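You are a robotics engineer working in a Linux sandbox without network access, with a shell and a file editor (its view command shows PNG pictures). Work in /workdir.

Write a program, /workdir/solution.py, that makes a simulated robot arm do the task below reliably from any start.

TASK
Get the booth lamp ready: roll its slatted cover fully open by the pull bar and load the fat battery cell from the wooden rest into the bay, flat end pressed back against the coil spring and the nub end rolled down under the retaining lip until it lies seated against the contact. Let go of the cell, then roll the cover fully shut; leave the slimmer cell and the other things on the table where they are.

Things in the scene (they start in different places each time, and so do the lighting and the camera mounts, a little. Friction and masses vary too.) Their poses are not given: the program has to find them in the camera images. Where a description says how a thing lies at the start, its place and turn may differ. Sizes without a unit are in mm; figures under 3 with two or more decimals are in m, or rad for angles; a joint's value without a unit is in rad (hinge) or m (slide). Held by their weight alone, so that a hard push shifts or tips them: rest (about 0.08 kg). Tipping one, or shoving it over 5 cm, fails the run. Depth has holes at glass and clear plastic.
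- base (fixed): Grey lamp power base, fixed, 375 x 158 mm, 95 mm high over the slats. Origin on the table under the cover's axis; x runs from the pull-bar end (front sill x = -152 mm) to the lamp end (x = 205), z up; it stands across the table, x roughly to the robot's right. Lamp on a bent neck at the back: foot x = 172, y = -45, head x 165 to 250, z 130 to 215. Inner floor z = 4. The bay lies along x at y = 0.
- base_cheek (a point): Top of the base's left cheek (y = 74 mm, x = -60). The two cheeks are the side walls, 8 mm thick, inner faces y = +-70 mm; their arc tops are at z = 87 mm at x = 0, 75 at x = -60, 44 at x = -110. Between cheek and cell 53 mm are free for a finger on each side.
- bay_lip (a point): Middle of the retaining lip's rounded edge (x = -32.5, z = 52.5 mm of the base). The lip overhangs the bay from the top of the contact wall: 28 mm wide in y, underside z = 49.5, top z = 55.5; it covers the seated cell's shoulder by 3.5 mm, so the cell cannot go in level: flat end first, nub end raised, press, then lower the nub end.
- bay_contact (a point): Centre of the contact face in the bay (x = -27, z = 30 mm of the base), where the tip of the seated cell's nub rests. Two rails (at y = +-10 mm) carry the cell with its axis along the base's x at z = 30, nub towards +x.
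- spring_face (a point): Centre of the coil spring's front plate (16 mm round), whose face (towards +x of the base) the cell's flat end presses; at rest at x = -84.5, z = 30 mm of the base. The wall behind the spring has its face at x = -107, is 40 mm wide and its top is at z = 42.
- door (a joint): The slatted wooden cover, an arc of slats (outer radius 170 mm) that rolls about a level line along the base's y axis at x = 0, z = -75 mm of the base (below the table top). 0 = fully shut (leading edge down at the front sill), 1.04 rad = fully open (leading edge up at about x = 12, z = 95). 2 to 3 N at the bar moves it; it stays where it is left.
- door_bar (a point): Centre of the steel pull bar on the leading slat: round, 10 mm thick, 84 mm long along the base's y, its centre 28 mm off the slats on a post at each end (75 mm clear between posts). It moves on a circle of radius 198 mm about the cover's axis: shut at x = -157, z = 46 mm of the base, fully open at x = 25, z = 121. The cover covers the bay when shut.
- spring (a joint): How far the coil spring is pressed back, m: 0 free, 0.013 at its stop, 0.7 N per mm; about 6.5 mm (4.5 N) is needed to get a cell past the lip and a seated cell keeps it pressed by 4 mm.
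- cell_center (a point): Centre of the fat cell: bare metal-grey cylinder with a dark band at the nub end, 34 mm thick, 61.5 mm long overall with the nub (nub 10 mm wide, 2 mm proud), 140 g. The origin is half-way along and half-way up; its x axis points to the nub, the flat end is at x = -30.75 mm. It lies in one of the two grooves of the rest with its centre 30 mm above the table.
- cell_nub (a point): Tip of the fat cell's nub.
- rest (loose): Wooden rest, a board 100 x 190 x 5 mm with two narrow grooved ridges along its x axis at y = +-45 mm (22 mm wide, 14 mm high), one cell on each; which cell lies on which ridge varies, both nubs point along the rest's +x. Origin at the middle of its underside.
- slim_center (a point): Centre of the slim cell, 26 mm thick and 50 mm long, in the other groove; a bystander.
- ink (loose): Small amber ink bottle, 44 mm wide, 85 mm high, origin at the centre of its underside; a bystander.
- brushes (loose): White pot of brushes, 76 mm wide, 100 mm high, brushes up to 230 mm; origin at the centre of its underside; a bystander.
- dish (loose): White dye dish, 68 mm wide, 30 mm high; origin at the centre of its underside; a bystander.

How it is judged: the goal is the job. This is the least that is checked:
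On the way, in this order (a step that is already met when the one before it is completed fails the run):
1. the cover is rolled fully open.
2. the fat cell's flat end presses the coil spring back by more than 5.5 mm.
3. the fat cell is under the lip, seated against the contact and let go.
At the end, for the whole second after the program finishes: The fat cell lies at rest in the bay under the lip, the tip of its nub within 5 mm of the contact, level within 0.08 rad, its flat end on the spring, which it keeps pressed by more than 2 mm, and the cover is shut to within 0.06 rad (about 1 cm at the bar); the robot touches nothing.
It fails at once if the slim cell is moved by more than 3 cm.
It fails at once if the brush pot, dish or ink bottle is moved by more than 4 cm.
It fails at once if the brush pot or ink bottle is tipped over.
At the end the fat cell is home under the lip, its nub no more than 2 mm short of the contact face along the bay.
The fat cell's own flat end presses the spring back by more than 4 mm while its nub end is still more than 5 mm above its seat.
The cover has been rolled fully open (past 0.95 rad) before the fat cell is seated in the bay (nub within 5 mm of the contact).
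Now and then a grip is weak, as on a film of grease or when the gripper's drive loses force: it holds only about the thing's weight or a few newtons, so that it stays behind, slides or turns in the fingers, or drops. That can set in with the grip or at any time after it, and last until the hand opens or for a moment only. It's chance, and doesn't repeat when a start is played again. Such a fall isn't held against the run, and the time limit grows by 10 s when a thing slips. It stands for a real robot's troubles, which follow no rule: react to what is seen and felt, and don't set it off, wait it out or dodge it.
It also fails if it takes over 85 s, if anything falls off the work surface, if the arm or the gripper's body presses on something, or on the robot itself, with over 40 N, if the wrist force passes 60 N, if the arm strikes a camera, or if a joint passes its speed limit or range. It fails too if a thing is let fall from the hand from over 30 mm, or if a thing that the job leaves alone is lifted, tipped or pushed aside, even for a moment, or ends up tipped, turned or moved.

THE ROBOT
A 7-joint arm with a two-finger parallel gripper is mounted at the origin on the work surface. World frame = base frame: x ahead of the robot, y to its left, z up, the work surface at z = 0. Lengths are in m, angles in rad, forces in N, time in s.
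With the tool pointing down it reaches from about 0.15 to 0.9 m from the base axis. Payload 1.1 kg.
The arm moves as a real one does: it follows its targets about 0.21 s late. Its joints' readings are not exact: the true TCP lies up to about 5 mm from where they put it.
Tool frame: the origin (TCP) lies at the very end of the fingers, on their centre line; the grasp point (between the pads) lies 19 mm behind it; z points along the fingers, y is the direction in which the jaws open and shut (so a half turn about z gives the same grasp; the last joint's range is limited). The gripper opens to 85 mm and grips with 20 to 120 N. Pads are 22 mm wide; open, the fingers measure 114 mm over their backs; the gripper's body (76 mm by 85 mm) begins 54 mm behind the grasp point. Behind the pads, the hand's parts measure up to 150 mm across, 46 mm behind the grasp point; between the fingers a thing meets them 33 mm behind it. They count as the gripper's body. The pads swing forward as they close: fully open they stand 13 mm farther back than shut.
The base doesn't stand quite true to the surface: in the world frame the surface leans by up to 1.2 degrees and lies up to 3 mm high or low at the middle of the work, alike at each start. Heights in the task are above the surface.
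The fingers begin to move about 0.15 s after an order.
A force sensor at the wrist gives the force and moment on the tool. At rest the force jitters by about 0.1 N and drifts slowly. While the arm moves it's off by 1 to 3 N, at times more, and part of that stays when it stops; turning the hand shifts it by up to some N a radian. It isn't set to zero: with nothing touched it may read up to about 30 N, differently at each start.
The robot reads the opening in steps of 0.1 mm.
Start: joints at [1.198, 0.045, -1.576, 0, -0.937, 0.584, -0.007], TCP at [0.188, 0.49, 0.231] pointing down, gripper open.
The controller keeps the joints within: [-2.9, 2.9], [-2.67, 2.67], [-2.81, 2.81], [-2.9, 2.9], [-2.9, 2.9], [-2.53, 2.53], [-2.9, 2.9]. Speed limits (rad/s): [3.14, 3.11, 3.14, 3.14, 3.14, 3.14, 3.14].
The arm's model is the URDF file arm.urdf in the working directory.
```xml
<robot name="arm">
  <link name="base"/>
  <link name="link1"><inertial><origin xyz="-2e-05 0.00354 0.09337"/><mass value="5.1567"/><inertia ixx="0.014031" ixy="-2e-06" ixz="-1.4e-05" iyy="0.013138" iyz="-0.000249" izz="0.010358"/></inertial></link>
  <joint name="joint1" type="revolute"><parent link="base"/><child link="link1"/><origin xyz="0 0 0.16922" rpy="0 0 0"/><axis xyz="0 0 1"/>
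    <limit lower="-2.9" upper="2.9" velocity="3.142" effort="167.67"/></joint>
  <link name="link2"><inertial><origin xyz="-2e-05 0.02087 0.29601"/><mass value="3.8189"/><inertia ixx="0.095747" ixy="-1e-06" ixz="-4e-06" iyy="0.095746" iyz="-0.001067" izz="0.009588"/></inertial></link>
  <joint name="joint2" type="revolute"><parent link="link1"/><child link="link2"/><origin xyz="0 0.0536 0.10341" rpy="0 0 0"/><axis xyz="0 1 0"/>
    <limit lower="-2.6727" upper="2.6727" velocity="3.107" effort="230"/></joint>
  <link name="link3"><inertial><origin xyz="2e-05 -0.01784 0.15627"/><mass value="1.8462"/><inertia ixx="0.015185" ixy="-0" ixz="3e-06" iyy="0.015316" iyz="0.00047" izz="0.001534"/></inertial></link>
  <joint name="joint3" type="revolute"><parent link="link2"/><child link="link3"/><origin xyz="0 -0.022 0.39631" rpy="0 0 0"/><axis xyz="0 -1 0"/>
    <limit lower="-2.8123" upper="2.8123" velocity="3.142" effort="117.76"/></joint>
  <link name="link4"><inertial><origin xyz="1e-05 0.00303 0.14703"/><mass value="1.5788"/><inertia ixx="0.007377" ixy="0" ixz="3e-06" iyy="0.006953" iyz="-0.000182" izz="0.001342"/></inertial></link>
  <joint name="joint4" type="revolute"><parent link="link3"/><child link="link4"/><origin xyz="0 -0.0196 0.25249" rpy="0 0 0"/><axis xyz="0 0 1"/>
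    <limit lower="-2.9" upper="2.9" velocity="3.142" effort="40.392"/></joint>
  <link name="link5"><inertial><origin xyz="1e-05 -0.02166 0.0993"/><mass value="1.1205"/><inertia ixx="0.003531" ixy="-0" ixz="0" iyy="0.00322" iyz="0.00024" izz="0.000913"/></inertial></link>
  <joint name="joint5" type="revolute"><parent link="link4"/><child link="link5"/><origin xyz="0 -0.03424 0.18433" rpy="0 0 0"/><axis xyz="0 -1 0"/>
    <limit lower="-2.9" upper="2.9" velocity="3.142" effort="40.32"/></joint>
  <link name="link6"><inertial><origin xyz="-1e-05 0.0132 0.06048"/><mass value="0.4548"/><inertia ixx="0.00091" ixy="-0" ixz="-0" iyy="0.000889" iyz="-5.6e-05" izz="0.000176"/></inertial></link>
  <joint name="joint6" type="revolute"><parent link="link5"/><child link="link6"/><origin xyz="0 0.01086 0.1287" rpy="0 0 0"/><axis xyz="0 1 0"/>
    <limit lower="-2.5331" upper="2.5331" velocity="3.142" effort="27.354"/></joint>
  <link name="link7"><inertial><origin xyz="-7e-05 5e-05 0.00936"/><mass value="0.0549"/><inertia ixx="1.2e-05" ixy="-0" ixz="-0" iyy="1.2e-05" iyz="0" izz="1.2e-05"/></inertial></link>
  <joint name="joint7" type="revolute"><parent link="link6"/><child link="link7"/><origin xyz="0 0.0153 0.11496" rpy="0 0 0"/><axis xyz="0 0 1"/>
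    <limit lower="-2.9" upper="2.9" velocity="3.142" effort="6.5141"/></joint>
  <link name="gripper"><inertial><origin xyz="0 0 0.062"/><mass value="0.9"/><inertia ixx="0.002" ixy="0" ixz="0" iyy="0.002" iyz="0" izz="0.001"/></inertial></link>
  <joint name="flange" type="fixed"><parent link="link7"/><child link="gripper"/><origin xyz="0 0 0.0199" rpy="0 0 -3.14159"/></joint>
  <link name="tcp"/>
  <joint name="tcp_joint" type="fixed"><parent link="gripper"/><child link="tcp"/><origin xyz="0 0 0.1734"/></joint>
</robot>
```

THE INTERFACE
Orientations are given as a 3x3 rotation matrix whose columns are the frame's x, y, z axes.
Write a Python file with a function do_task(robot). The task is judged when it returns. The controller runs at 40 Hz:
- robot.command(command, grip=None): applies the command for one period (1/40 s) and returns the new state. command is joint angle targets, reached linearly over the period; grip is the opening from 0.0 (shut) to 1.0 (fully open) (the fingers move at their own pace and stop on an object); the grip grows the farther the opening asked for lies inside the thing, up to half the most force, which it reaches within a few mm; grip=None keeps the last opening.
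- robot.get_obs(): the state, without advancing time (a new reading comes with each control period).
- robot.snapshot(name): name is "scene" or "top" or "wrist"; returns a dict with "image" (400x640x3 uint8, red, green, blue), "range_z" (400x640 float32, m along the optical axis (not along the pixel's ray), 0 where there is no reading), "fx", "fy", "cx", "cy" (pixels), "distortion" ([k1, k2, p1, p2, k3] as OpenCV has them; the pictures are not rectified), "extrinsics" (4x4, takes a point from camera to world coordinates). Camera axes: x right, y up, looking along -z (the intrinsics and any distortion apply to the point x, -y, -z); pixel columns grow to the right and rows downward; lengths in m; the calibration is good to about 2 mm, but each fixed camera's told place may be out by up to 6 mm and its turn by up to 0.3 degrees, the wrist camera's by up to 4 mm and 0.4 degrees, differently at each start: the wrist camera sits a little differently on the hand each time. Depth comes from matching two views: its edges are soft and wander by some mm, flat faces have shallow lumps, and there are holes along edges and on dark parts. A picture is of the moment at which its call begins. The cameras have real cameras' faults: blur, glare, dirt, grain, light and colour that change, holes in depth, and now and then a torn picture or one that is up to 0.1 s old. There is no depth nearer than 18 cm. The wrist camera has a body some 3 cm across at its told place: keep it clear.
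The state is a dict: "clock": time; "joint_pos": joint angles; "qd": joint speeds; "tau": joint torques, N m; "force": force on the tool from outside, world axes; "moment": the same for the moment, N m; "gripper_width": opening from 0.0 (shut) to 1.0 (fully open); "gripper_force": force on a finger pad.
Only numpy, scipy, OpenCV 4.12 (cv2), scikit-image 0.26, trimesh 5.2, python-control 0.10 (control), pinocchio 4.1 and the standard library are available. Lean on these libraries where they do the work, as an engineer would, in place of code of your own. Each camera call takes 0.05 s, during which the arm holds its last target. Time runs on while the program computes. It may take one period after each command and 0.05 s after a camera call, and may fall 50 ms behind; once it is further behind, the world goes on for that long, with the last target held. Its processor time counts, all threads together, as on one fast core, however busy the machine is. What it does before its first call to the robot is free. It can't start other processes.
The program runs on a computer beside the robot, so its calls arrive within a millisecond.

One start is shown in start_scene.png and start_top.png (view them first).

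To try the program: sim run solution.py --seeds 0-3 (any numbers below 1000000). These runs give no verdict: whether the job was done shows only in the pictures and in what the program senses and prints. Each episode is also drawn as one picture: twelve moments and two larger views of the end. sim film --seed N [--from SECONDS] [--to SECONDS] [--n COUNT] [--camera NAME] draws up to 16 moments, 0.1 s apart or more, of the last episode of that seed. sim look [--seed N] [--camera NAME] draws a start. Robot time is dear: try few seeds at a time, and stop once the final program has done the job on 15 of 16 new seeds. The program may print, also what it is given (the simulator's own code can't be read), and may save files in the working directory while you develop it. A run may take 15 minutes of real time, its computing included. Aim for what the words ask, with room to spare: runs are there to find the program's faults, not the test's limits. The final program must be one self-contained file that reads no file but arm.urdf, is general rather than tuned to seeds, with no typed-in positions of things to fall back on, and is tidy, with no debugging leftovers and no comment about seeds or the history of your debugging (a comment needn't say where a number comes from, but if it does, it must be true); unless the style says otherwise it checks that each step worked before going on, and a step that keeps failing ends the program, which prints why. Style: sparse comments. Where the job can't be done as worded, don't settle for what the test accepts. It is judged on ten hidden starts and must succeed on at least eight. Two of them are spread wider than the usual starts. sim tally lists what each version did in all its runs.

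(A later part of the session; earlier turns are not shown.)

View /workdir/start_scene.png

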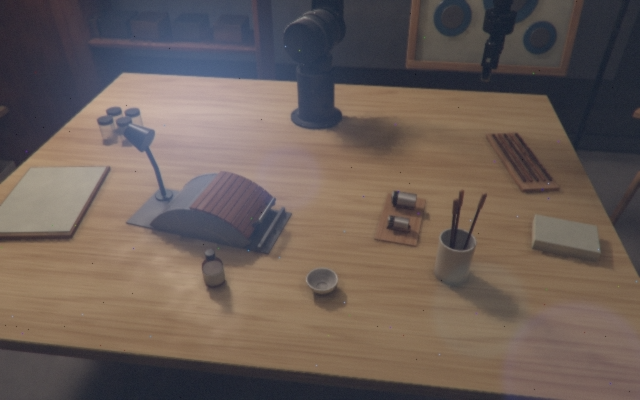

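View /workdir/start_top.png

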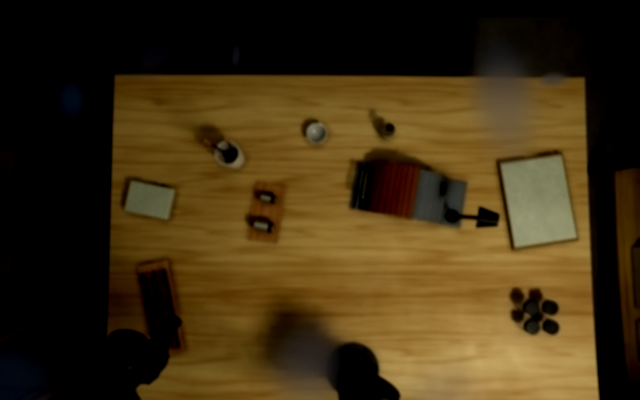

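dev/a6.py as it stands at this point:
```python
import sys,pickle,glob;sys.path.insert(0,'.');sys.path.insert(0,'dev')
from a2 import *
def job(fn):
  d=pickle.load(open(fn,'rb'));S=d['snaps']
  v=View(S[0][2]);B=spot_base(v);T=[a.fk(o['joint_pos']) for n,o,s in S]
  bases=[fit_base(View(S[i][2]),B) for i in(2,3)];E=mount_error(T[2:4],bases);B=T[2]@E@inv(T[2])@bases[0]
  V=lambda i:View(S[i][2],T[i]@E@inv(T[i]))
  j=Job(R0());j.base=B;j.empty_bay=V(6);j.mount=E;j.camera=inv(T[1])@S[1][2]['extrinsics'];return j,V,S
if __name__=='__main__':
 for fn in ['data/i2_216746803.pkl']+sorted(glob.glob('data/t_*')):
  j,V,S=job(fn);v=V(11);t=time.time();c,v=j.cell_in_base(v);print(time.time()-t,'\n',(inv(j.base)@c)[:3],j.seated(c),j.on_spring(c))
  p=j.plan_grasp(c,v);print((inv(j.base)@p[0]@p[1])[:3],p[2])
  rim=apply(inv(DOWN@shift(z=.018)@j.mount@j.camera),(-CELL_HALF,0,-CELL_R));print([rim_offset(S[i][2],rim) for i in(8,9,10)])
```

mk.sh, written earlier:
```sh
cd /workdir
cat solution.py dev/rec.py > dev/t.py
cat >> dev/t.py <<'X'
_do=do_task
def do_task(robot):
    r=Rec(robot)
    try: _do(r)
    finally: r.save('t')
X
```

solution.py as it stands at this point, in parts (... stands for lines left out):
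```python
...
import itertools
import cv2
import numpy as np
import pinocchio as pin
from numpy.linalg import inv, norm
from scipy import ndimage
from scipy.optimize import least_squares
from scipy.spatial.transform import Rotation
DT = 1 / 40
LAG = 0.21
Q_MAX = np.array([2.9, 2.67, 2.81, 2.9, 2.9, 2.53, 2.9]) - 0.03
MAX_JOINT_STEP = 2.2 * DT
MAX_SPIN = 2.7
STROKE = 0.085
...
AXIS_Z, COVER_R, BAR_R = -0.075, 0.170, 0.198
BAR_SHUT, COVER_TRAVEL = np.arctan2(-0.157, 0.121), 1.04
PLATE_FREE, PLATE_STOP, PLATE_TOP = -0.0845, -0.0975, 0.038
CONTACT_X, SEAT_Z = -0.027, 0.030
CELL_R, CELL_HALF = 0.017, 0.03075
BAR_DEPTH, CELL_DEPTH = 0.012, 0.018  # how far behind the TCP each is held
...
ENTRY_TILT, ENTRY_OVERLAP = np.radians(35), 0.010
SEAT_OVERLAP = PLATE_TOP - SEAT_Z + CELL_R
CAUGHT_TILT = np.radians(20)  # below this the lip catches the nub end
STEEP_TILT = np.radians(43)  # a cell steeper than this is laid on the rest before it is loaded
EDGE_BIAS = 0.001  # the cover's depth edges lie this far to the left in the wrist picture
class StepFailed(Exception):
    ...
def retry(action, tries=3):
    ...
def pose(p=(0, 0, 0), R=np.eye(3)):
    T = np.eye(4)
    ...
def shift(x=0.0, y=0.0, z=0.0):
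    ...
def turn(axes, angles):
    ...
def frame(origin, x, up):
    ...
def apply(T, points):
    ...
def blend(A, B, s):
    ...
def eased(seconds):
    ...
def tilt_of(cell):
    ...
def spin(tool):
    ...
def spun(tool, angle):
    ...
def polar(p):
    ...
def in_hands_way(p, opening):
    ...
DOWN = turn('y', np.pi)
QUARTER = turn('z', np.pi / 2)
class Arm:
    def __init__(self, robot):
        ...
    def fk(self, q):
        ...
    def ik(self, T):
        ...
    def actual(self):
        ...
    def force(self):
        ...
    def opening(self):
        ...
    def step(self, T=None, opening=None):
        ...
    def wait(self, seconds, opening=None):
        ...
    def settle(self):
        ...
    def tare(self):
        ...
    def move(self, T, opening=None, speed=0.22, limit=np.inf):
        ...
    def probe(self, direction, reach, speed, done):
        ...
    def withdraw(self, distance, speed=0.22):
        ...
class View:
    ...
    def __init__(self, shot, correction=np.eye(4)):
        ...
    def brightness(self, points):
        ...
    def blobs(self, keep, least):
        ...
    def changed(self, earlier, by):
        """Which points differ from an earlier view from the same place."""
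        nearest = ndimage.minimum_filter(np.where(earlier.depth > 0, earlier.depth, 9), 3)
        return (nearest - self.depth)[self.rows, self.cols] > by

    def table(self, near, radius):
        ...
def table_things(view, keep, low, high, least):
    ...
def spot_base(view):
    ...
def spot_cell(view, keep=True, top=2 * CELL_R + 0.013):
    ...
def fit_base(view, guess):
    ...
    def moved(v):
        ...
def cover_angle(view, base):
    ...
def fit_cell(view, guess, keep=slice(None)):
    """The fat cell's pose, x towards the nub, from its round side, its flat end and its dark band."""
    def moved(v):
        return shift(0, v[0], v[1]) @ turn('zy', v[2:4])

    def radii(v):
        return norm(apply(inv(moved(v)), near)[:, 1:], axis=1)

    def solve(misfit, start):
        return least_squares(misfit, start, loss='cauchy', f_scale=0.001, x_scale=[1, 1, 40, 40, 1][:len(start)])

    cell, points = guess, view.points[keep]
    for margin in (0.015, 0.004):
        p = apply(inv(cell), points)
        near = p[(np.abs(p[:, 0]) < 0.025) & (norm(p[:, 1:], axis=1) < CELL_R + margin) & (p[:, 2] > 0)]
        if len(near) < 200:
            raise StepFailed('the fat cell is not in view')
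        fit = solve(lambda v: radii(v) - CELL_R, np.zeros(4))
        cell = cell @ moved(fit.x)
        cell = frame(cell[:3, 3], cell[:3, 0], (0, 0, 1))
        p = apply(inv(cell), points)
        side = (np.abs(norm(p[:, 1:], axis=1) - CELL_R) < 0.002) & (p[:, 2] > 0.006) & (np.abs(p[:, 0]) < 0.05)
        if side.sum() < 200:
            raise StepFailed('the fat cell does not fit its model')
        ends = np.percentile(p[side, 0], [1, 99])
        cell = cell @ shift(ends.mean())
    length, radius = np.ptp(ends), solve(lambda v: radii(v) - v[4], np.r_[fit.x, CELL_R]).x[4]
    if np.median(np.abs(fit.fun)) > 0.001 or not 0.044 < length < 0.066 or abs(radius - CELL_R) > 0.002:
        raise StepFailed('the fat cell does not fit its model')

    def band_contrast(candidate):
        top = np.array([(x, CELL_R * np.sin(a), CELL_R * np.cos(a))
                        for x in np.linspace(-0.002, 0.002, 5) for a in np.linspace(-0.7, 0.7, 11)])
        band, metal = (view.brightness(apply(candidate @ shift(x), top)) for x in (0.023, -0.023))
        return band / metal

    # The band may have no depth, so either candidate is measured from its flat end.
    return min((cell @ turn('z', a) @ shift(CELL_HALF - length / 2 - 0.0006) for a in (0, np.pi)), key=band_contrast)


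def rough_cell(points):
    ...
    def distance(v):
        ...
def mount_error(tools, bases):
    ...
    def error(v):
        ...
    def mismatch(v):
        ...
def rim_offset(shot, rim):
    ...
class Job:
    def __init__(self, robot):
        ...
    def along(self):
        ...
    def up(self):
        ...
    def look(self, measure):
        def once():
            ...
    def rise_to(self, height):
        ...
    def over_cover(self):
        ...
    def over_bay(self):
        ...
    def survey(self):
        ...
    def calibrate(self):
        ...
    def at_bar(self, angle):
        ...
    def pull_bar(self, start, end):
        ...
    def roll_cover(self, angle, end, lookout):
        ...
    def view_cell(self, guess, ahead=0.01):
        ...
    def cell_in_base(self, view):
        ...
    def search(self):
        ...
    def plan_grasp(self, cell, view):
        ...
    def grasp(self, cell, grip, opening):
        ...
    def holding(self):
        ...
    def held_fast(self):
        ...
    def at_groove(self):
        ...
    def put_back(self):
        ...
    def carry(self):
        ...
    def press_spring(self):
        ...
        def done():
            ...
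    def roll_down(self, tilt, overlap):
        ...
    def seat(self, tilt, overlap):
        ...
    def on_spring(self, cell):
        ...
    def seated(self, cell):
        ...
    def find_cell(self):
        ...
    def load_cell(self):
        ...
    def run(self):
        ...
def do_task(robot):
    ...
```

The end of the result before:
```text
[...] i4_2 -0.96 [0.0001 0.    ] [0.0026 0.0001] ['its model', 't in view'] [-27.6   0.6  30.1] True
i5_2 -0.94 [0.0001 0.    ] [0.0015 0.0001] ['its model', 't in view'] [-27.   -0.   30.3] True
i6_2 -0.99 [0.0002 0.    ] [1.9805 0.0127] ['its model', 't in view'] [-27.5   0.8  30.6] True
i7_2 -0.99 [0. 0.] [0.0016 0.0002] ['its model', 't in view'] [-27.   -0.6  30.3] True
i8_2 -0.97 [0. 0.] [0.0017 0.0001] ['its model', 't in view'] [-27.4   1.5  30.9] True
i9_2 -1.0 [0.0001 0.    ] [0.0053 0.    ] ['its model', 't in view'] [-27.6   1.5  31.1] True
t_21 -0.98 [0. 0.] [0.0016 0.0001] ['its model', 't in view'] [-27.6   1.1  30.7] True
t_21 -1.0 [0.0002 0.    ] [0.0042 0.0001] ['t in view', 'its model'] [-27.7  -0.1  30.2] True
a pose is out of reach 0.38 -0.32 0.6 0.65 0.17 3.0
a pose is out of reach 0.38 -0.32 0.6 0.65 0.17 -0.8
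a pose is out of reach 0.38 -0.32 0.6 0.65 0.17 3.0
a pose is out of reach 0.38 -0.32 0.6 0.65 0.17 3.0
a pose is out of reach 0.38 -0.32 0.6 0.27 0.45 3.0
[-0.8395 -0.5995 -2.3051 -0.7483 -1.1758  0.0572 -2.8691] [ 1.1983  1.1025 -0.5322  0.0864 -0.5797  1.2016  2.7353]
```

```bash
cd /workdir; sed -n '/^class Job/,$p' solution.py; awk 'length>120' solution.py; python -m pyflakes solution.py 2>&1 | head
```

```text
class Job:
    def __init__(self, robot):
        self.robot = robot
        self.arm = Arm(robot)
        self.parked = self.arm.target
        self.mount = np.eye(4)
        self.camera = self.base = self.groove = self.overview = self.empty_bay = None
        self.grip = self.rim_seen = None

    @property
    def along(self):
        return self.base[:3, 0]

    @property
    def up(self):
        return self.base[:3, 2]

    def look(self, measure):
        def once():
            self.arm.settle()
            tool = self.arm.actual
            return measure(View(self.robot.snapshot('wrist'), tool @ self.mount @ inv(tool)))
        return retry(once)

    def rise_to(self, height):
        climb = height - self.arm.target[2, 3]
        if climb > 0:
            self.arm.move(shift(z=climb) @ self.arm.target)

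    def over_cover(self):
        return self.base @ shift(-0.06, -0.03, 0.17) @ DOWN

    def over_bay(self):
        return self.base @ shift(-0.025, 0, 0.155) @ DOWN

    def survey(self):
        self.overview = View(self.robot.snapshot('top'))
        self.base, self.groove = spot_base(self.overview), spot_cell(self.overview)
        self.camera = inv(self.arm.actual) @ self.robot.snapshot('wrist')['extrinsics']

    def calibrate(self):
        """Sight the base twice, a quarter turn apart, for its pose and the wrist camera's true place."""
        tools, bases = [], []
        for tool in (self.over_cover(), self.over_cover() @ QUARTER):
            self.arm.move(tool, speed=0.3)
            self.base = self.look(lambda view: fit_base(view, self.base))
            tools.append(self.arm.actual)
            bases.append(self.base)
        self.mount = mount_error(tools, bases)
        self.base = tools[0] @ self.mount @ inv(tools[0]) @ bases[0]

    # -- cover

    def at_bar(self, angle):
        """The tool pose with the bar between the pads; the hand leans half as far as the bar."""
        a = BAR_SHUT + angle
        return (self.base @ shift(BAR_R * np.sin(a), 0, AXIS_Z + BAR_R * np.cos(a)) @ turn('y', a / 2)
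                @ DOWN @ QUARTER @ shift(z=BAR_DEPTH))

    def pull_bar(self, start, end):
        arm, sense = self.arm, np.sign(end - start)
        arm.move(self.at_bar(start) @ shift(z=-0.05), 0.028)
        arm.move(self.at_bar(start), speed=0.12, limit=12)
        arm.settle()
        arm.tare()
        arm.wait(0.3, 0.012)  # the jaws cage the bar, so it can turn and slide between them
        near = end - sense * min(0.015, abs(end - start))
        for angle in start + (near - start) * eased(0.5 + 2 * abs(near - start)):
            arm.step(self.at_bar(angle))
            if norm(arm.force) > 22:
                break
        else:
            for angle in near + sense * np.arange(0, 0.06, 0.05 * DT):
                arm.step(self.at_bar(angle))
                a = BAR_SHUT + angle
                if -sense * arm.force @ (np.cos(a) * self.along - np.sin(a) * self.up) > 7:
                    break
        arm.move(self.at_bar(angle - sense * 0.015), 0.028)

    def roll_cover(self, angle, end, lookout):
        """Roll the cover from angle to its stop at end and check it from the pose lookout."""
        for _ in range(3):
            try:
                self.pull_bar(angle, end)
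            except StepFailed as failure:
                print('The bar was missed:', failure)
            self.arm.withdraw(0.05)
            self.arm.move(lookout, STROKE)
            angle = self.look(lambda view: cover_angle(view, self.base))
            if abs(angle - end) < 0.025:
                return
            print(f'The cover is at {angle:.3f} rad, not {end:.2f}')
        raise StepFailed('the cover does not roll to its stop')

    # -- finding and picking the cell

    def view_cell(self, guess, ahead=0.01):
        tool = frame(guess[:3, 3], np.cross(guess[:3, 1], self.up), self.up) @ shift(ahead, 0, 0.11) @ DOWN
        if abs(spin(tool)) > MAX_SPIN:
            tool = spun(tool, np.pi)
        self.rise_to(0.13)
        self.arm.move(tool, 0.052, speed=0.26)
        return self.look(lambda view: (fit_cell(view, guess), view))

    def cell_in_base(self, view):
        """The cell's pose and the view, or None if nothing new lies in the base."""
        p = apply(inv(self.base), view.points)
        new = view.changed(self.empty_bay, 0.005) & (np.abs(p[:, 0] + 0.08) < 0.1) & (np.abs(p[:, 1]) < 0.07)
        blobs = view.blobs(new, 400)
        if not blobs:
            return None
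        centre, axis = rough_cell(view.points[blobs[0]])
        if axis[2] < np.sin(STEEP_TILT):
            return fit_cell(view, frame(centre, axis, self.up), new), view
        return frame(centre, axis, -self.along), view

    def search(self):
        """Find the cell wherever it has come to lie: in the base, on the rest or on the table."""
        self.rise_to(0.14)
        self.arm.move(self.over_bay(), STROKE, speed=0.26)
        found = self.look(self.cell_in_base)
        if found:
            return found
        for tool in (self.over_bay(), self.parked):
            self.arm.move(tool, speed=0.3)
            self.arm.settle()
            view = View(self.robot.snapshot('top'))
            p = apply(inv(self.base), view.points)
            outside = (np.abs(p[:, 0]) > 0.16) | (np.abs(p[:, 1]) > 0.085)
            near_groove = norm(view.points - self.groove[:3, 3], axis=1) < 0.06
            try:
                guess = spot_cell(view, outside & (view.changed(self.overview, 0.01) | near_groove), 0.04)
                return self.view_cell(guess)
            except StepFailed as failure:
                print('Searching:', failure)
        raise StepFailed('the fat cell is lost')

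    def plan_grasp(self, cell, view):
        """The cell's frame, rolled about its axis for a free approach, the grip on it and the opening."""
        p = apply(inv(cell), view.points)
        own = (norm(p[:, 1:], axis=1) < CELL_R + 0.004) & (np.abs(p[:, 0]) < 0.04)
        others = view.points[~own & (norm(p, axis=1) < 0.25)]
        lean = max(tilt_of(cell) - STEEP_TILT, 0)
        turned = spin(cell @ turn('y', lean) @ DOWN)
        cell = spun(cell, np.clip(turned, -MAX_SPIN, MAX_SPIN) - turned)  # the jaws turn the cell the rest of the way
        room = (inv(self.base) @ cell)[2, 3] - 0.004
        depths = (0.011,) if lean else (CELL_DEPTH, 0.012, 0.007)
        for roll, depth, opening in itertools.product((0, 0.2, -0.2, 0.4, -0.4), depths, (0.052, 0.043)):
            rolled, grip = cell @ turn('x', roll), turn('y', lean) @ DOWN @ shift(z=depth)
            reach = depth * np.cos(roll) + (opening / 2 + 0.009) * abs(np.sin(roll))
            if reach < room and in_hands_way(apply(inv(rolled @ grip), others), opening).sum() < 12:
                return rolled, grip, opening
        raise StepFailed('the fat cell lies where the fingers cannot get at it')

    def grasp(self, cell, grip, opening):
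        arm = self.arm
        self.grip, self.rim_seen = grip, None
        arm.move(cell @ grip @ shift(z=-0.05), opening, limit=15)
        arm.move(cell @ grip, speed=0.1, limit=12)
        arm.settle()
        arm.step(None, 0.038)
        arm.tare()
        for closing in np.arange(0.037, 0.031, -0.0008):
            arm.step(None, closing)
        arm.wait(0.3, 0.02)
        if not self.holding():
            arm.wait(0.4, opening)
            arm.withdraw(0.05)
            raise StepFailed('the jaws did not close on the cell')

    def holding(self):
        return abs(self.arm.opening - 0.033) < 0.004

    def held_fast(self):
        """Whether the cell is firmly in the jaws and still where it was gripped."""
        if not self.holding() or self.arm.obs['gripper_force'] < 25:
            return False
        rim = apply(inv(self.grip @ self.mount @ self.camera), (-CELL_HALF, 0, -CELL_R))
        for _ in range(2):
            offset = rim_offset(self.robot.snapshot('wrist'), rim)
            if offset is None:
                return True
            expected, tolerance = (1.8, 2.5) if self.rim_seen is None else (self.rim_seen, 1.7)
            if abs(offset - expected) < tolerance:
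                self.rim_seen = offset if self.rim_seen is None else self.rim_seen
                return True
        return False

    def at_groove(self):
        return norm((self.arm.target - self.groove)[:2, 3]) < 0.025

    def put_back(self):
        """Lay the cell, if it is still held, in its groove, feeling for the touch."""
        arm = self.arm
        above = shift(z=0.035) @ self.groove @ self.grip
        if self.holding() and not self.at_groove():
            self.rise_to(0.10)
            arm.wait(0.2)
            if self.holding():
                arm.move(shift(z=0.03) @ above, speed=0.18)
        if self.holding():
            arm.move(above)
            arm.settle()
            arm.tare()
            for reach, speed in ((0.022, 0.025), (0.015, 0.011)):
                if arm.probe(-self.up, reach, speed, lambda: arm.force @ self.up > 3):
                    break
            arm.wait(0.5, 0.038)
            arm.wait(0.25, 0.048)

    def carry(self):
        """Take the cell to the spring, nub end raised, checking the grip on the way."""
        arm = self.arm
        entry = (self.base @ shift(PLATE_FREE + 0.003, 0, PLATE_TOP) @ turn('y', -ENTRY_TILT)
                 @ shift(CELL_HALF, 0, CELL_R - ENTRY_OVERLAP) @ self.grip)
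        lifted = shift(z=0.043) @ arm.target
        route = [lifted, self.base @ shift(-0.215, 0, 0.095) @ turn('y', -0.3) @ self.grip, pose(0.035 * self.up) @ entry]
        if not self.at_groove():
            route.insert(1, shift(z=0.12 - lifted[2, 3]) @ lifted)
        for tool in route:
            arm.move(tool, speed=0.2)
            arm.wait(0.1)
            if not self.held_fast():
                raise StepFailed('the cell slipped in the fingers' if self.holding() else 'the cell left the hand')
        arm.move(entry, speed=0.08, limit=12)
        arm.settle()
        arm.tare()

    # -- loading the bay

    def press_spring(self):
        """Press the spring to its stop; the force stalls if the cell slides."""
        arm, start, travels, forces = self.arm, self.arm.actual, [], []

        def done():
            travels.append((start - arm.actual)[:3, 3] @ self.along)
            forces.append(arm.force @ self.along)
            stalled = travels[-1] > 0.01 and forces[-1] - np.interp(travels[-1] - 0.004, travels, forces) < 0.7
            return forces[-1] > 10.5 or stalled

        arm.probe(-self.along, 0.032, 0.013, done)
        if forces[-1] <= 10.5:
            raise StepFailed('the cell gave way against the spring')

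    def roll_down(self, tilt, overlap):
        """Level the cell about the spring plate's edge while keeping the spring on its stop."""
        arm = self.arm
        pivot = self.base @ shift(PLATE_STOP - 0.004, 0, PLATE_TOP)  # the arm yields, so its target lies past the stop
        hand = inv(pivot @ turn('y', -tilt) @ shift(z=-overlap)) @ arm.target
        x = z = 0
        for s in eased(0.8 + 2.6 * abs(tilt)):
            push, lift = arm.force @ self.along, arm.force @ self.up
            if push < 6.5 or norm(arm.force) > 28:
                arm.step(arm.actual)
                raise StepFailed('the cell gave way on its way down' if push < 6.5 else 'the cell jammed on its way down')
            x = max(0, x + 0.0015 * DT * (push - np.clip(push, 10.5, 12)))
            z += 0.002 * DT * max(lift - 14, 0)
            sunk = overlap + (SEAT_OVERLAP - 0.002 - overlap) * s ** 1.5
            arm.step(pivot @ shift(x, 0, z) @ turn('y', -tilt * (1 - s)) @ shift(z=-sunk) @ hand)

    def seat(self, tilt, overlap):
        arm = self.arm
        try:
            self.press_spring()
            self.roll_down(tilt, overlap)
        except StepFailed as failure:
            if tilt_of(arm.actual @ inv(self.grip)) > CAUGHT_TILT:
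                raise
            print('Letting go for a look:', failure)
        else:
            arm.wait(0.25)
            on_rails = min(arm.force @ self.up + 4, 9)
            arm.probe(-self.up, 0.01, 0.008, lambda: arm.force @ self.up > on_rails)
            arm.step(pose(((arm.actual - arm.target)[:3, 3] @ self.up + 0.0007) * self.up) @ arm.target)
            arm.move(pose(0.0105 * self.along) @ arm.target, speed=0.025)
            arm.wait(0.2)
        arm.wait(0.4, 0.046)
        arm.withdraw(0.06)

    def on_spring(self, cell):
        """The tilt and overlap of a cell that lies along the bay on the spring plate, else None."""
        local = inv(self.base) @ cell
        tilt, flat = tilt_of(local), apply(local, (-CELL_HALF, 0, 0))
        if not -0.3 < tilt < STEEP_TILT or local[0, 0] < 0 or abs(local[1, 0]) > 0.25 or abs(flat[1]) > 0.008:
            return None
        overlap = CELL_R + (PLATE_TOP - flat[2]) / np.cos(tilt)
        return (tilt, overlap) if overlap > 0.004 and PLATE_STOP - 0.006 < flat[0] < PLATE_FREE + 0.008 else None

    def seated(self, cell):
        local = inv(self.base) @ cell
        off = np.abs(apply(local, (CELL_HALF, 0, 0)) - (CONTACT_X, 0, SEAT_Z))
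        return local[0, 0] > np.cos(0.06) and (off < (0.0024, 0.003, 0.003)).all()

    def find_cell(self):
        if self.at_groove():
            try:
                return self.view_cell(self.groove)
            except StepFailed as failure:
                print('Not on the rest:', failure)
        return self.search()

    def load_cell(self):
        try:
            cell, view = self.view_cell(self.groove)
        except StepFailed:
            cell, view = self.view_cell(self.groove, ahead=0.045)
        self.groove = cell
        for _ in range(5):
            bearing, plan = self.on_spring(cell), self.plan_grasp(cell, view)
            try:
                self.grasp(*plan)
                if bearing:
                    self.seat(*bearing)
                elif tilt_of(cell) < STEEP_TILT:
                    self.carry()
                    self.seat(ENTRY_TILT, ENTRY_OVERLAP)
            except StepFailed as failure:
                print('Loading failed:', failure)
            self.put_back()
            cell, view = self.find_cell()
            if self.seated(cell):
                return
            print('The cell is not seated yet')
        raise StepFailed('the fat cell does not seat')

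    def run(self):
        retry(self.survey, 5)
        retry(self.calibrate)
        self.roll_cover(self.look(lambda view: cover_angle(view, self.base)), COVER_TRAVEL, self.over_bay())
        self.empty_bay = self.look(lambda view: view)
        self.load_cell()
        self.roll_cover(COVER_TRAVEL, 0, self.over_cover() @ QUARTER)


def do_task(robot):
    try:
        Job(robot).run()
        print('Done: the cell is seated and the cover is shut')
    except StepFailed as failure:
        print('Stopped:', failure)
        route = [lifted, self.base @ shift(-0.215, 0, 0.095) @ turn('y', -0.3) @ self.grip, pose(0.035 * self.up) @ entry]
                raise StepFailed('the cell gave way on its way down' if push < 6.5 else 'the cell jammed on its way down')
```

```bash
cd /workdir; python - <<'E'
s=open('solution.py').read()
def rep(a,b):
    global s
    assert a in s,a
    s=s.replace(a,b)
rep("return forces[-1] > 10.5 or stalled","return forces[-1] > 10.5 or stalled or not self.holding()")
rep("""        new = view.changed(self.empty_bay, 0.005) & (np.abs(p[:, 0] + 0.08) < 0.1) & (np.abs(p[:, 1]) < 0.07)
""","""        inside = (p[:, 0] > -0.18) & (p[:, 0] < -0.013) & (np.abs(p[:, 1]) < 0.069) & (p[:, 2] > 0.019)
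        new = inside & view.changed(self.empty_bay, 0.005)
""")
rep("""        route = [lifted, self.base @ shift(-0.215, 0, 0.095) @ turn('y', -0.3) @ self.grip, pose(0.035 * self.up) @ entry]
""","""        before_sill = self.base @ shift(-0.215, 0, 0.095) @ turn('y', -0.3) @ self.grip
        route = [lifted, before_sill, pose(0.035 * self.up) @ entry]
""")
rep("StepFailed('the cell gave way on its way down' if push < 6.5 else 'the cell jammed on its way down')","StepFailed(f'the cell {\"gave way\" if push < 6.5 else \"jammed\"} on its way down')")
rep("Which points differ from an earlier view from the same place.","Which points are nearer than in an earlier view from the same place.")
open('solution.py','w').write(s)
E
python dev/a9.py 2>&1 | head -12 | cut -c1-5,60-; sim run solution.py --seeds 100-107
```

```text
i1_2 '] [-26.7  -0.5  30. ] True
i2_2  in view'] [-64.9  -1.2  76.6] False
i2_2  in view'] [-27.2  -0.2  30. ] True
i3_2  in view'] [-27.4   2.1  31.3] True
i4_2  in view'] [-27.6   0.6  30.1] True
i5_2  in view'] [-27.   -0.   30.3] True
i6_2  in view'] [-27.5   0.8  30.6] True
i7_2 '] [-27.   -0.6  30.3] True
i8_2 '] [-27.4   1.5  30.9] True
i9_2 in view'] [-27.6   1.5  31.1] True
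t_21 '] [-27.6   1.1  30.7] True
t_21 s model'] [-27.7  -0.1  30.2] True
seed 100: ran (42.44 s, 0.07 s of it while the program computed)
  peaks (forces smoothed over 0.04 s; joint_speed as a share of its limit): {'wrist_N': 17.42, 'joint_speed': 0.58}
  printed:
    Done: the cell is seated and the cover is shut
seed 101: ran (42.55 s, 0.07 s of it while the program computed)
  peaks (forces smoothed over 0.04 s; joint_speed as a share of its limit): {'wrist_N': 17.97, 'joint_speed': 0.58}
  printed:
    Done: the cell is seated and the cover is shut
seed 102: ran (42.0 s, 0.05 s of it while the program computed)
  peaks (forces smoothed over 0.04 s; joint_speed as a share of its limit): {'wrist_N': 16.38, 'joint_speed': 0.58}
  printed:
    Done: the cell is seated and the cover is shut
seed 103: ran (43.31 s, 0.28 s of it while the program computed)
  peaks (forces smoothed over 0.04 s; joint_speed as a share of its limit): {'wrist_N': 19.2, 'joint_speed': 0.58}
  printed:
    Trying again: the fat cell does not fit its model
    Done: the cell is seated and the cover is shut
seed 104: ran (42.79 s, 0.39 s of it while the program computed)
  peaks (forces smoothed over 0.04 s; joint_speed as a share of its limit): {'wrist_N': 17.44, 'joint_speed': 0.58}
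  printed:
    Done: the cell is seated and the cover is shut
seed 105: ran (41.98 s, 0.35 s of it while the program computed)
  peaks (forces smoothed over 0.04 s; joint_speed as a share of its limit): {'wrist_N': 17.1, 'joint_speed': 0.58}
  printed:
    Done: the cell is seated and the cover is shut
seed 106: ran (43.03 s, 0.3 s of it while the program computed)
  peaks (forces smoothed over 0.04 s; joint_speed as a share of its limit): {'wrist_N': 18.97, 'joint_speed': 0.58}
  printed:
    Done: the cell is seated and the cover is shut
seed 107: ran (41.87 s, 0.07 s of it while the program computed)
  peaks (forces smoothed over 0.04 s; joint_speed as a share of its limit): {'wrist_N': 18.31, 'joint_speed': 0.58}
  printed:
    Done: the cell is seated and the cover is shut
seed 100 drawn, picture: /workdir/pics/film_33_100.png
seed 101 drawn, picture: /workdir/pics/film_33_101.png
seed 102 drawn, picture: /workdir/pics/film_33_102.png
seed 103 drawn, picture: /workdir/pics/film_33_103.png
seed 104 drawn, picture: /workdir/pics/film_33_104.png
seed 105 drawn, picture: /workdir/pics/film_33_105.png
seed 106 drawn, picture: /workdir/pics/film_33_106.png
seed 107 drawn, picture: /workdir/pics/film_33_107.png
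8 run
```

```bash
cd /workdir; mv data/t_* data/old; sh dev/mk.sh; sim run dev/t.py --seeds 103; f=$(ls data/t_*); python - $f <<'E'
import sys;sys.path.insert(0,'dev')
from a6 import *
import solution
j,V,S=job(sys.argv[1]);print([(i,round(o['clock'],1)) for i,(n,o,s) in enumerate(S)])
src=open('solution.py').read().replace("    if np.median(np.abs(fit.fun)) > 0.001 or not 0.044","    print('fit',np.median(np.abs(fit.fun)),length,radius)\n    if np.median(np.abs(fit.fun)) > 0.001 or not 0.044")
ns={};exec(src,ns);solution.fit_cell=ns['fit_cell']
for fn in [sys.argv[1]]+sorted(glob.glob('data/i*')):
  j,V,S=job(fn);print(fn)
  for i in range(7,len(S)):
    T=a.fk(S[i][1]['joint_pos'])
    try:
      if i==7: ns['fit_cell'](V(i),spot_cell(View(S[0][2])))
      elif norm(T[:3,3]-j.over_bay()[:3,3])<.005 and S[i][0]=='wrist': print(i,end=' ');j.cell_in_base(V(i))
    except Exception as e: print(e)
E
```

View /workdir/pics/film_33_103.png

```text
seed 103: ran (42.93 s)
  peaks (forces smoothed over 0.04 s; joint_speed as a share of its limit): {'wrist_N': 19.34, 'joint_speed': 0.58}
  printed:
    Done: the cell is seated and the cover is shut
    data/t_217881103.pkl
seed 103 drawn, picture: /workdir/pics/film_34_103.png
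1 run
[(0, 0.0), (1, 0.1), (2, 3.1), (3, 5.1), (4, 5.2), (5, 13.9), (6, 14.0), (7, 16.4), (8, 19.6), (9, 21.1), (10, 22.4), (11, 32.7), (12, 41.6)]
data/t_217881103.pkl
fit 0.00043607032442208316 0.05754207074408125 0.016659572570604235
11 fit 0.0004223710902587739 0.05396701420698481 0.016709250271270508
data/i1_216680784.pkl
fit 0.00043795368297872006 0.0573964755629338 0.0164913020689727
14 fit 0.0004322998205188444 0.05487259702384879 0.016520893292691692
data/i2_216746803.pkl
fit 0.00045044997896303077 0.057481824511381376 0.01646285654566589
11 12 13 data/i2_217138235.pkl
fit 0.000423607495287151 0.05746280692256785 0.016372617910492653
15 fit 0.00046470456272921547 0.05539438852591508 0.016554092271998284
data/i3_216831139.pkl
fit 0.00045174592821975446 0.057106091994994335 0.016503113802224936
9 16 fit 0.00043013327729682707 0.05557600207803434 0.01680308372893901
data/i4_217163058.pkl
fit 0.00043514566194213615 0.05698354454646602 0.016524786465483665
19 fit 0.00044749209414647606 0.05323521585264198 0.016384625116105226
data/i5_217152277.pkl
fit 0.0004356746828615768 0.05767755550898164 0.016852012631010403
14 21 fit 0.00042281548549810005 0.05490179920225424 0.01665308561220614
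data/i6_217181052.pkl
fit 0.0004193570329092608 0.05770735077994665 0.01655826360190115
21 fit 0.000434632586175078 0.055886042760030265 0.016423583238304656
data/i7_217344508.pkl
fit 0.000464823127220744 0.057299533849998766 0.016578967838362494
11 fit 0.0004300181177786522 0.05768039501737126 0.016584990418640037
12 fit 0.00046352059900429954 0.054910202573615535 0.016607466158627775
data/i8_217384207.pkl
fit 0.0004392396390839066 0.05714170510196066 0.01676899725299217
14 19 fit 0.0004376580028167421 0.054665483528416554 0.016740743694832208
data/i9_217392986.pkl
fit 0.0004193571089101209 0.057389234855741926 0.016479189873045596
12 18 fit 0.0004552890554582953 0.05542443707094891 0.016402271902651925
```

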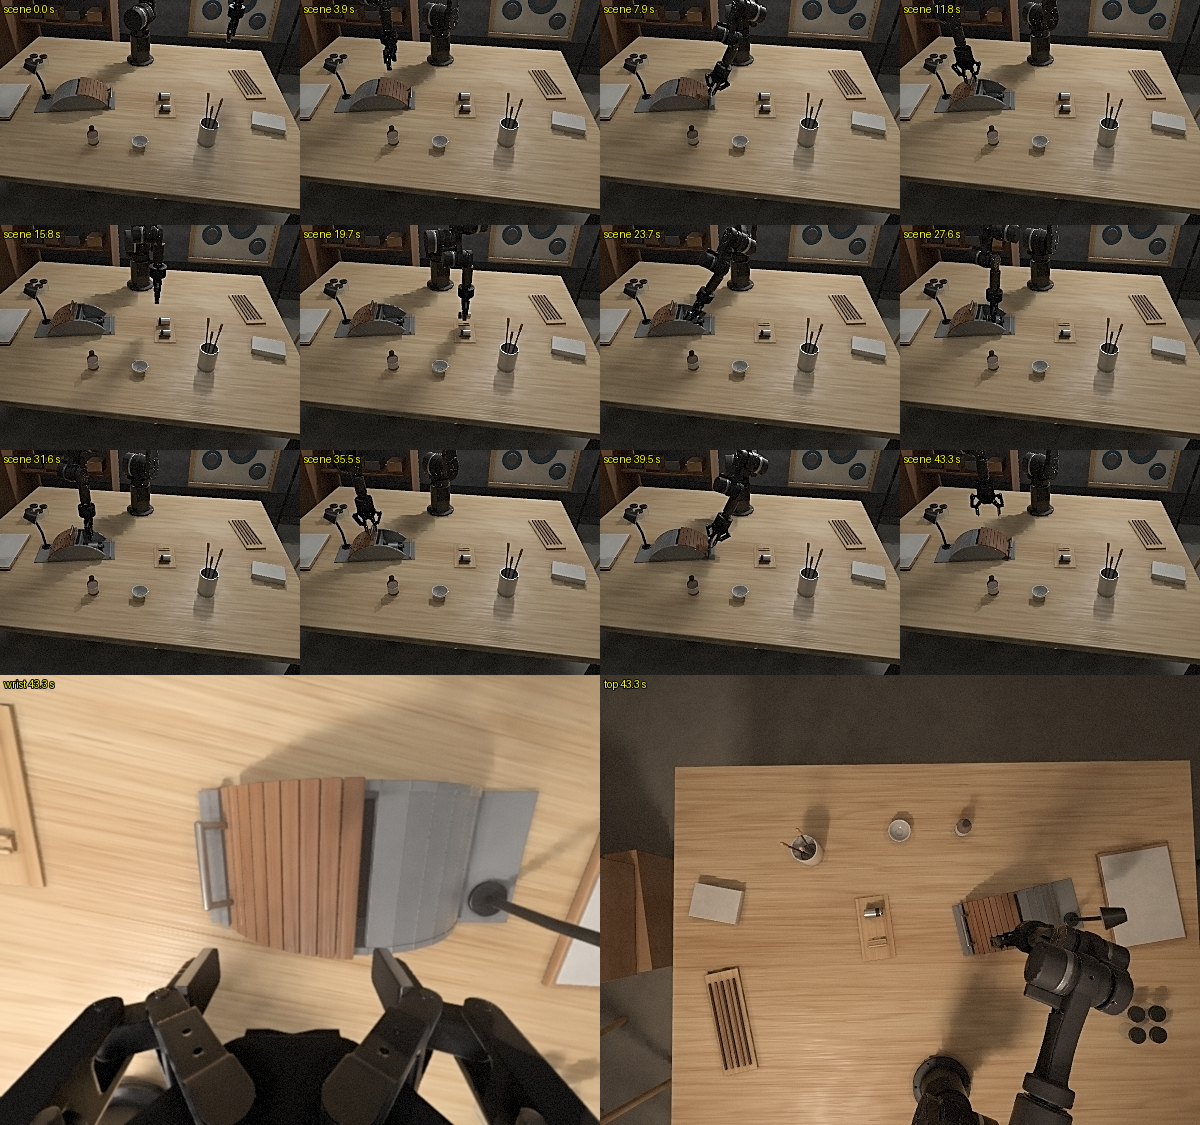

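```bash
cd /workdir; sim run solution.py --seeds 108-115; sim tally | tail -4
```

```text
seed 108: ran (41.38 s, 0.4 s of it while the program computed)
  peaks (forces smoothed over 0.04 s; joint_speed as a share of its limit): {'wrist_N': 15.7, 'joint_speed': 0.58}
  printed:
    Done: the cell is seated and the cover is shut
seed 109: ran (41.36 s, 0.31 s of it while the program computed)
  peaks (forces smoothed over 0.04 s; joint_speed as a share of its limit): {'wrist_N': 17.29, 'joint_speed': 0.58}
  printed:
    Done: the cell is seated and the cover is shut
seed 110: ran (42.76 s, 0.28 s of it while the program computed)
  peaks (forces smoothed over 0.04 s; joint_speed as a share of its limit): {'wrist_N': 19.05, 'joint_speed': 0.58}
  printed:
    Done: the cell is seated and the cover is shut
seed 111: ran (43.27 s, 0.42 s of it while the program computed)
  peaks (forces smoothed over 0.04 s; joint_speed as a share of its limit): {'wrist_N': 18.86, 'joint_speed': 0.58}
  printed:
    Done: the cell is seated and the cover is shut
seed 112: ran (43.08 s, 0.86 s of it while the program computed)
  peaks (forces smoothed over 0.04 s; joint_speed as a share of its limit): {'wrist_N': 18.62, 'joint_speed': 0.58}
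  printed:
    Done: the cell is seated and the cover is shut
seed 113: ran (43.04 s, 0.74 s of it while the program computed)
  peaks (forces smoothed over 0.04 s; joint_speed as a share of its limit): {'wrist_N': 17.78, 'joint_speed': 0.58}
  printed:
    Done: the cell is seated and the cover is shut
seed 114: ran (44.16 s, 1.58 s of it while the program computed)
  peaks (forces smoothed over 0.04 s; joint_speed as a share of its limit): {'wrist_N': 17.62, 'joint_speed': 0.58}
  printed:
    Done: the cell is seated and the cover is shut
seed 115: ran (42.38 s, 1.15 s of it while the program computed)
  peaks (forces smoothed over 0.04 s; joint_speed as a share of its limit): {'wrist_N': 17.87, 'joint_speed': 0.58}
  printed:
    Done: the cell is seated and the cover is shut
seed 108 drawn, picture: /workdir/pics/film_42_108.png
seed 109 drawn, picture: /workdir/pics/film_42_109.png
seed 110 drawn, picture: /workdir/pics/film_42_110.png
seed 111 drawn, picture: /workdir/pics/film_42_111.png
seed 112 drawn, picture: /workdir/pics/film_42_112.png
seed 113 drawn, picture: /workdir/pics/film_42_113.png
seed 114 drawn, picture: /workdir/pics/film_42_114.png
seed 115 drawn, picture: /workdir/pics/film_42_115.png
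8 run
version 13, dev/i8.py: 1 runs, on seeds 16; peak wrist force 18 N, highest fall 2 mm, largest shift of a thing to be left alone 0 mm
version 14, dev/i9.py: 1 runs, on seeds 17; peak wrist force 18 N, highest fall 3 mm, largest shift of a thing to be left alone 0 mm
version 15, solution.py as it stands: 16 runs, on seeds 100-115; peak wrist force 19 N, highest fall 0 mm, largest shift of a thing to be left alone 0 mm
version 16, dev/t.py: 1 runs, on seeds 103; peak wrist force 19 N, highest fall 0 mm, largest shift of a thing to be left alone 0 mm
```

```bash
cd /workdir; sim film --seed 112 --from 23 --to 34 --n 12 --camera wrist; cp $(ls -t pics/part_* | head -1) pics/last.png; grep -n -i "seed\|debug" solution.py; wc -l solution.py
```

View /workdir/pics/last.png

```text
picture: /workdir/pics/part_3_112.png
766 solution.py
```

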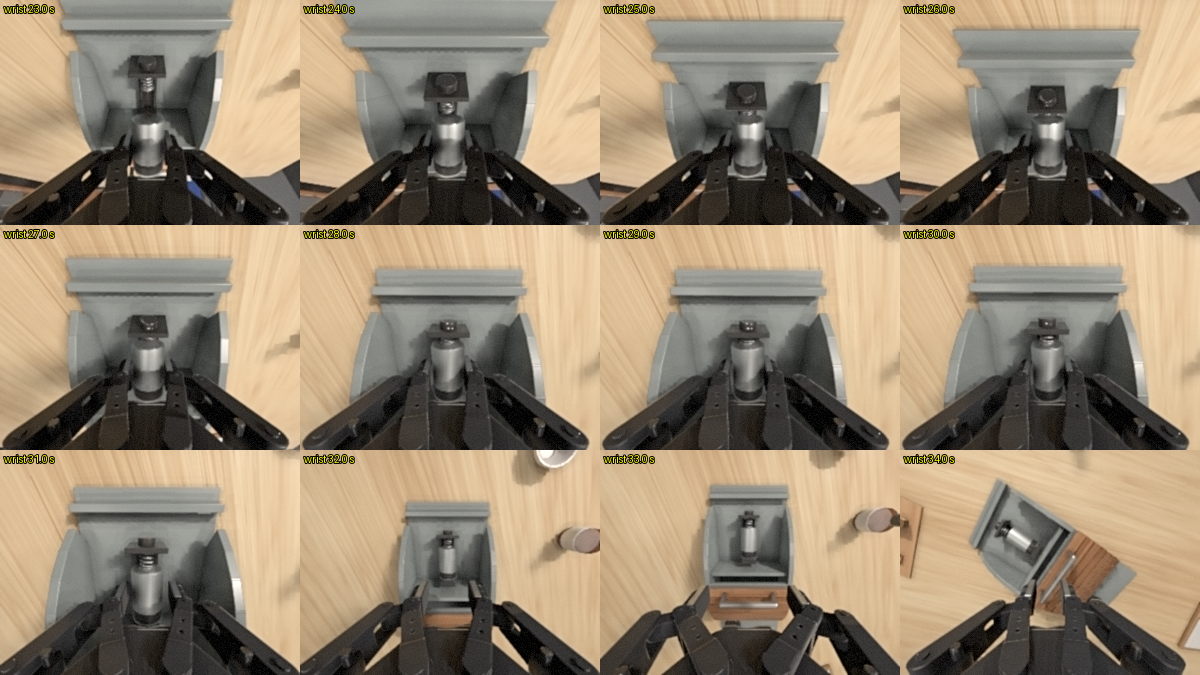

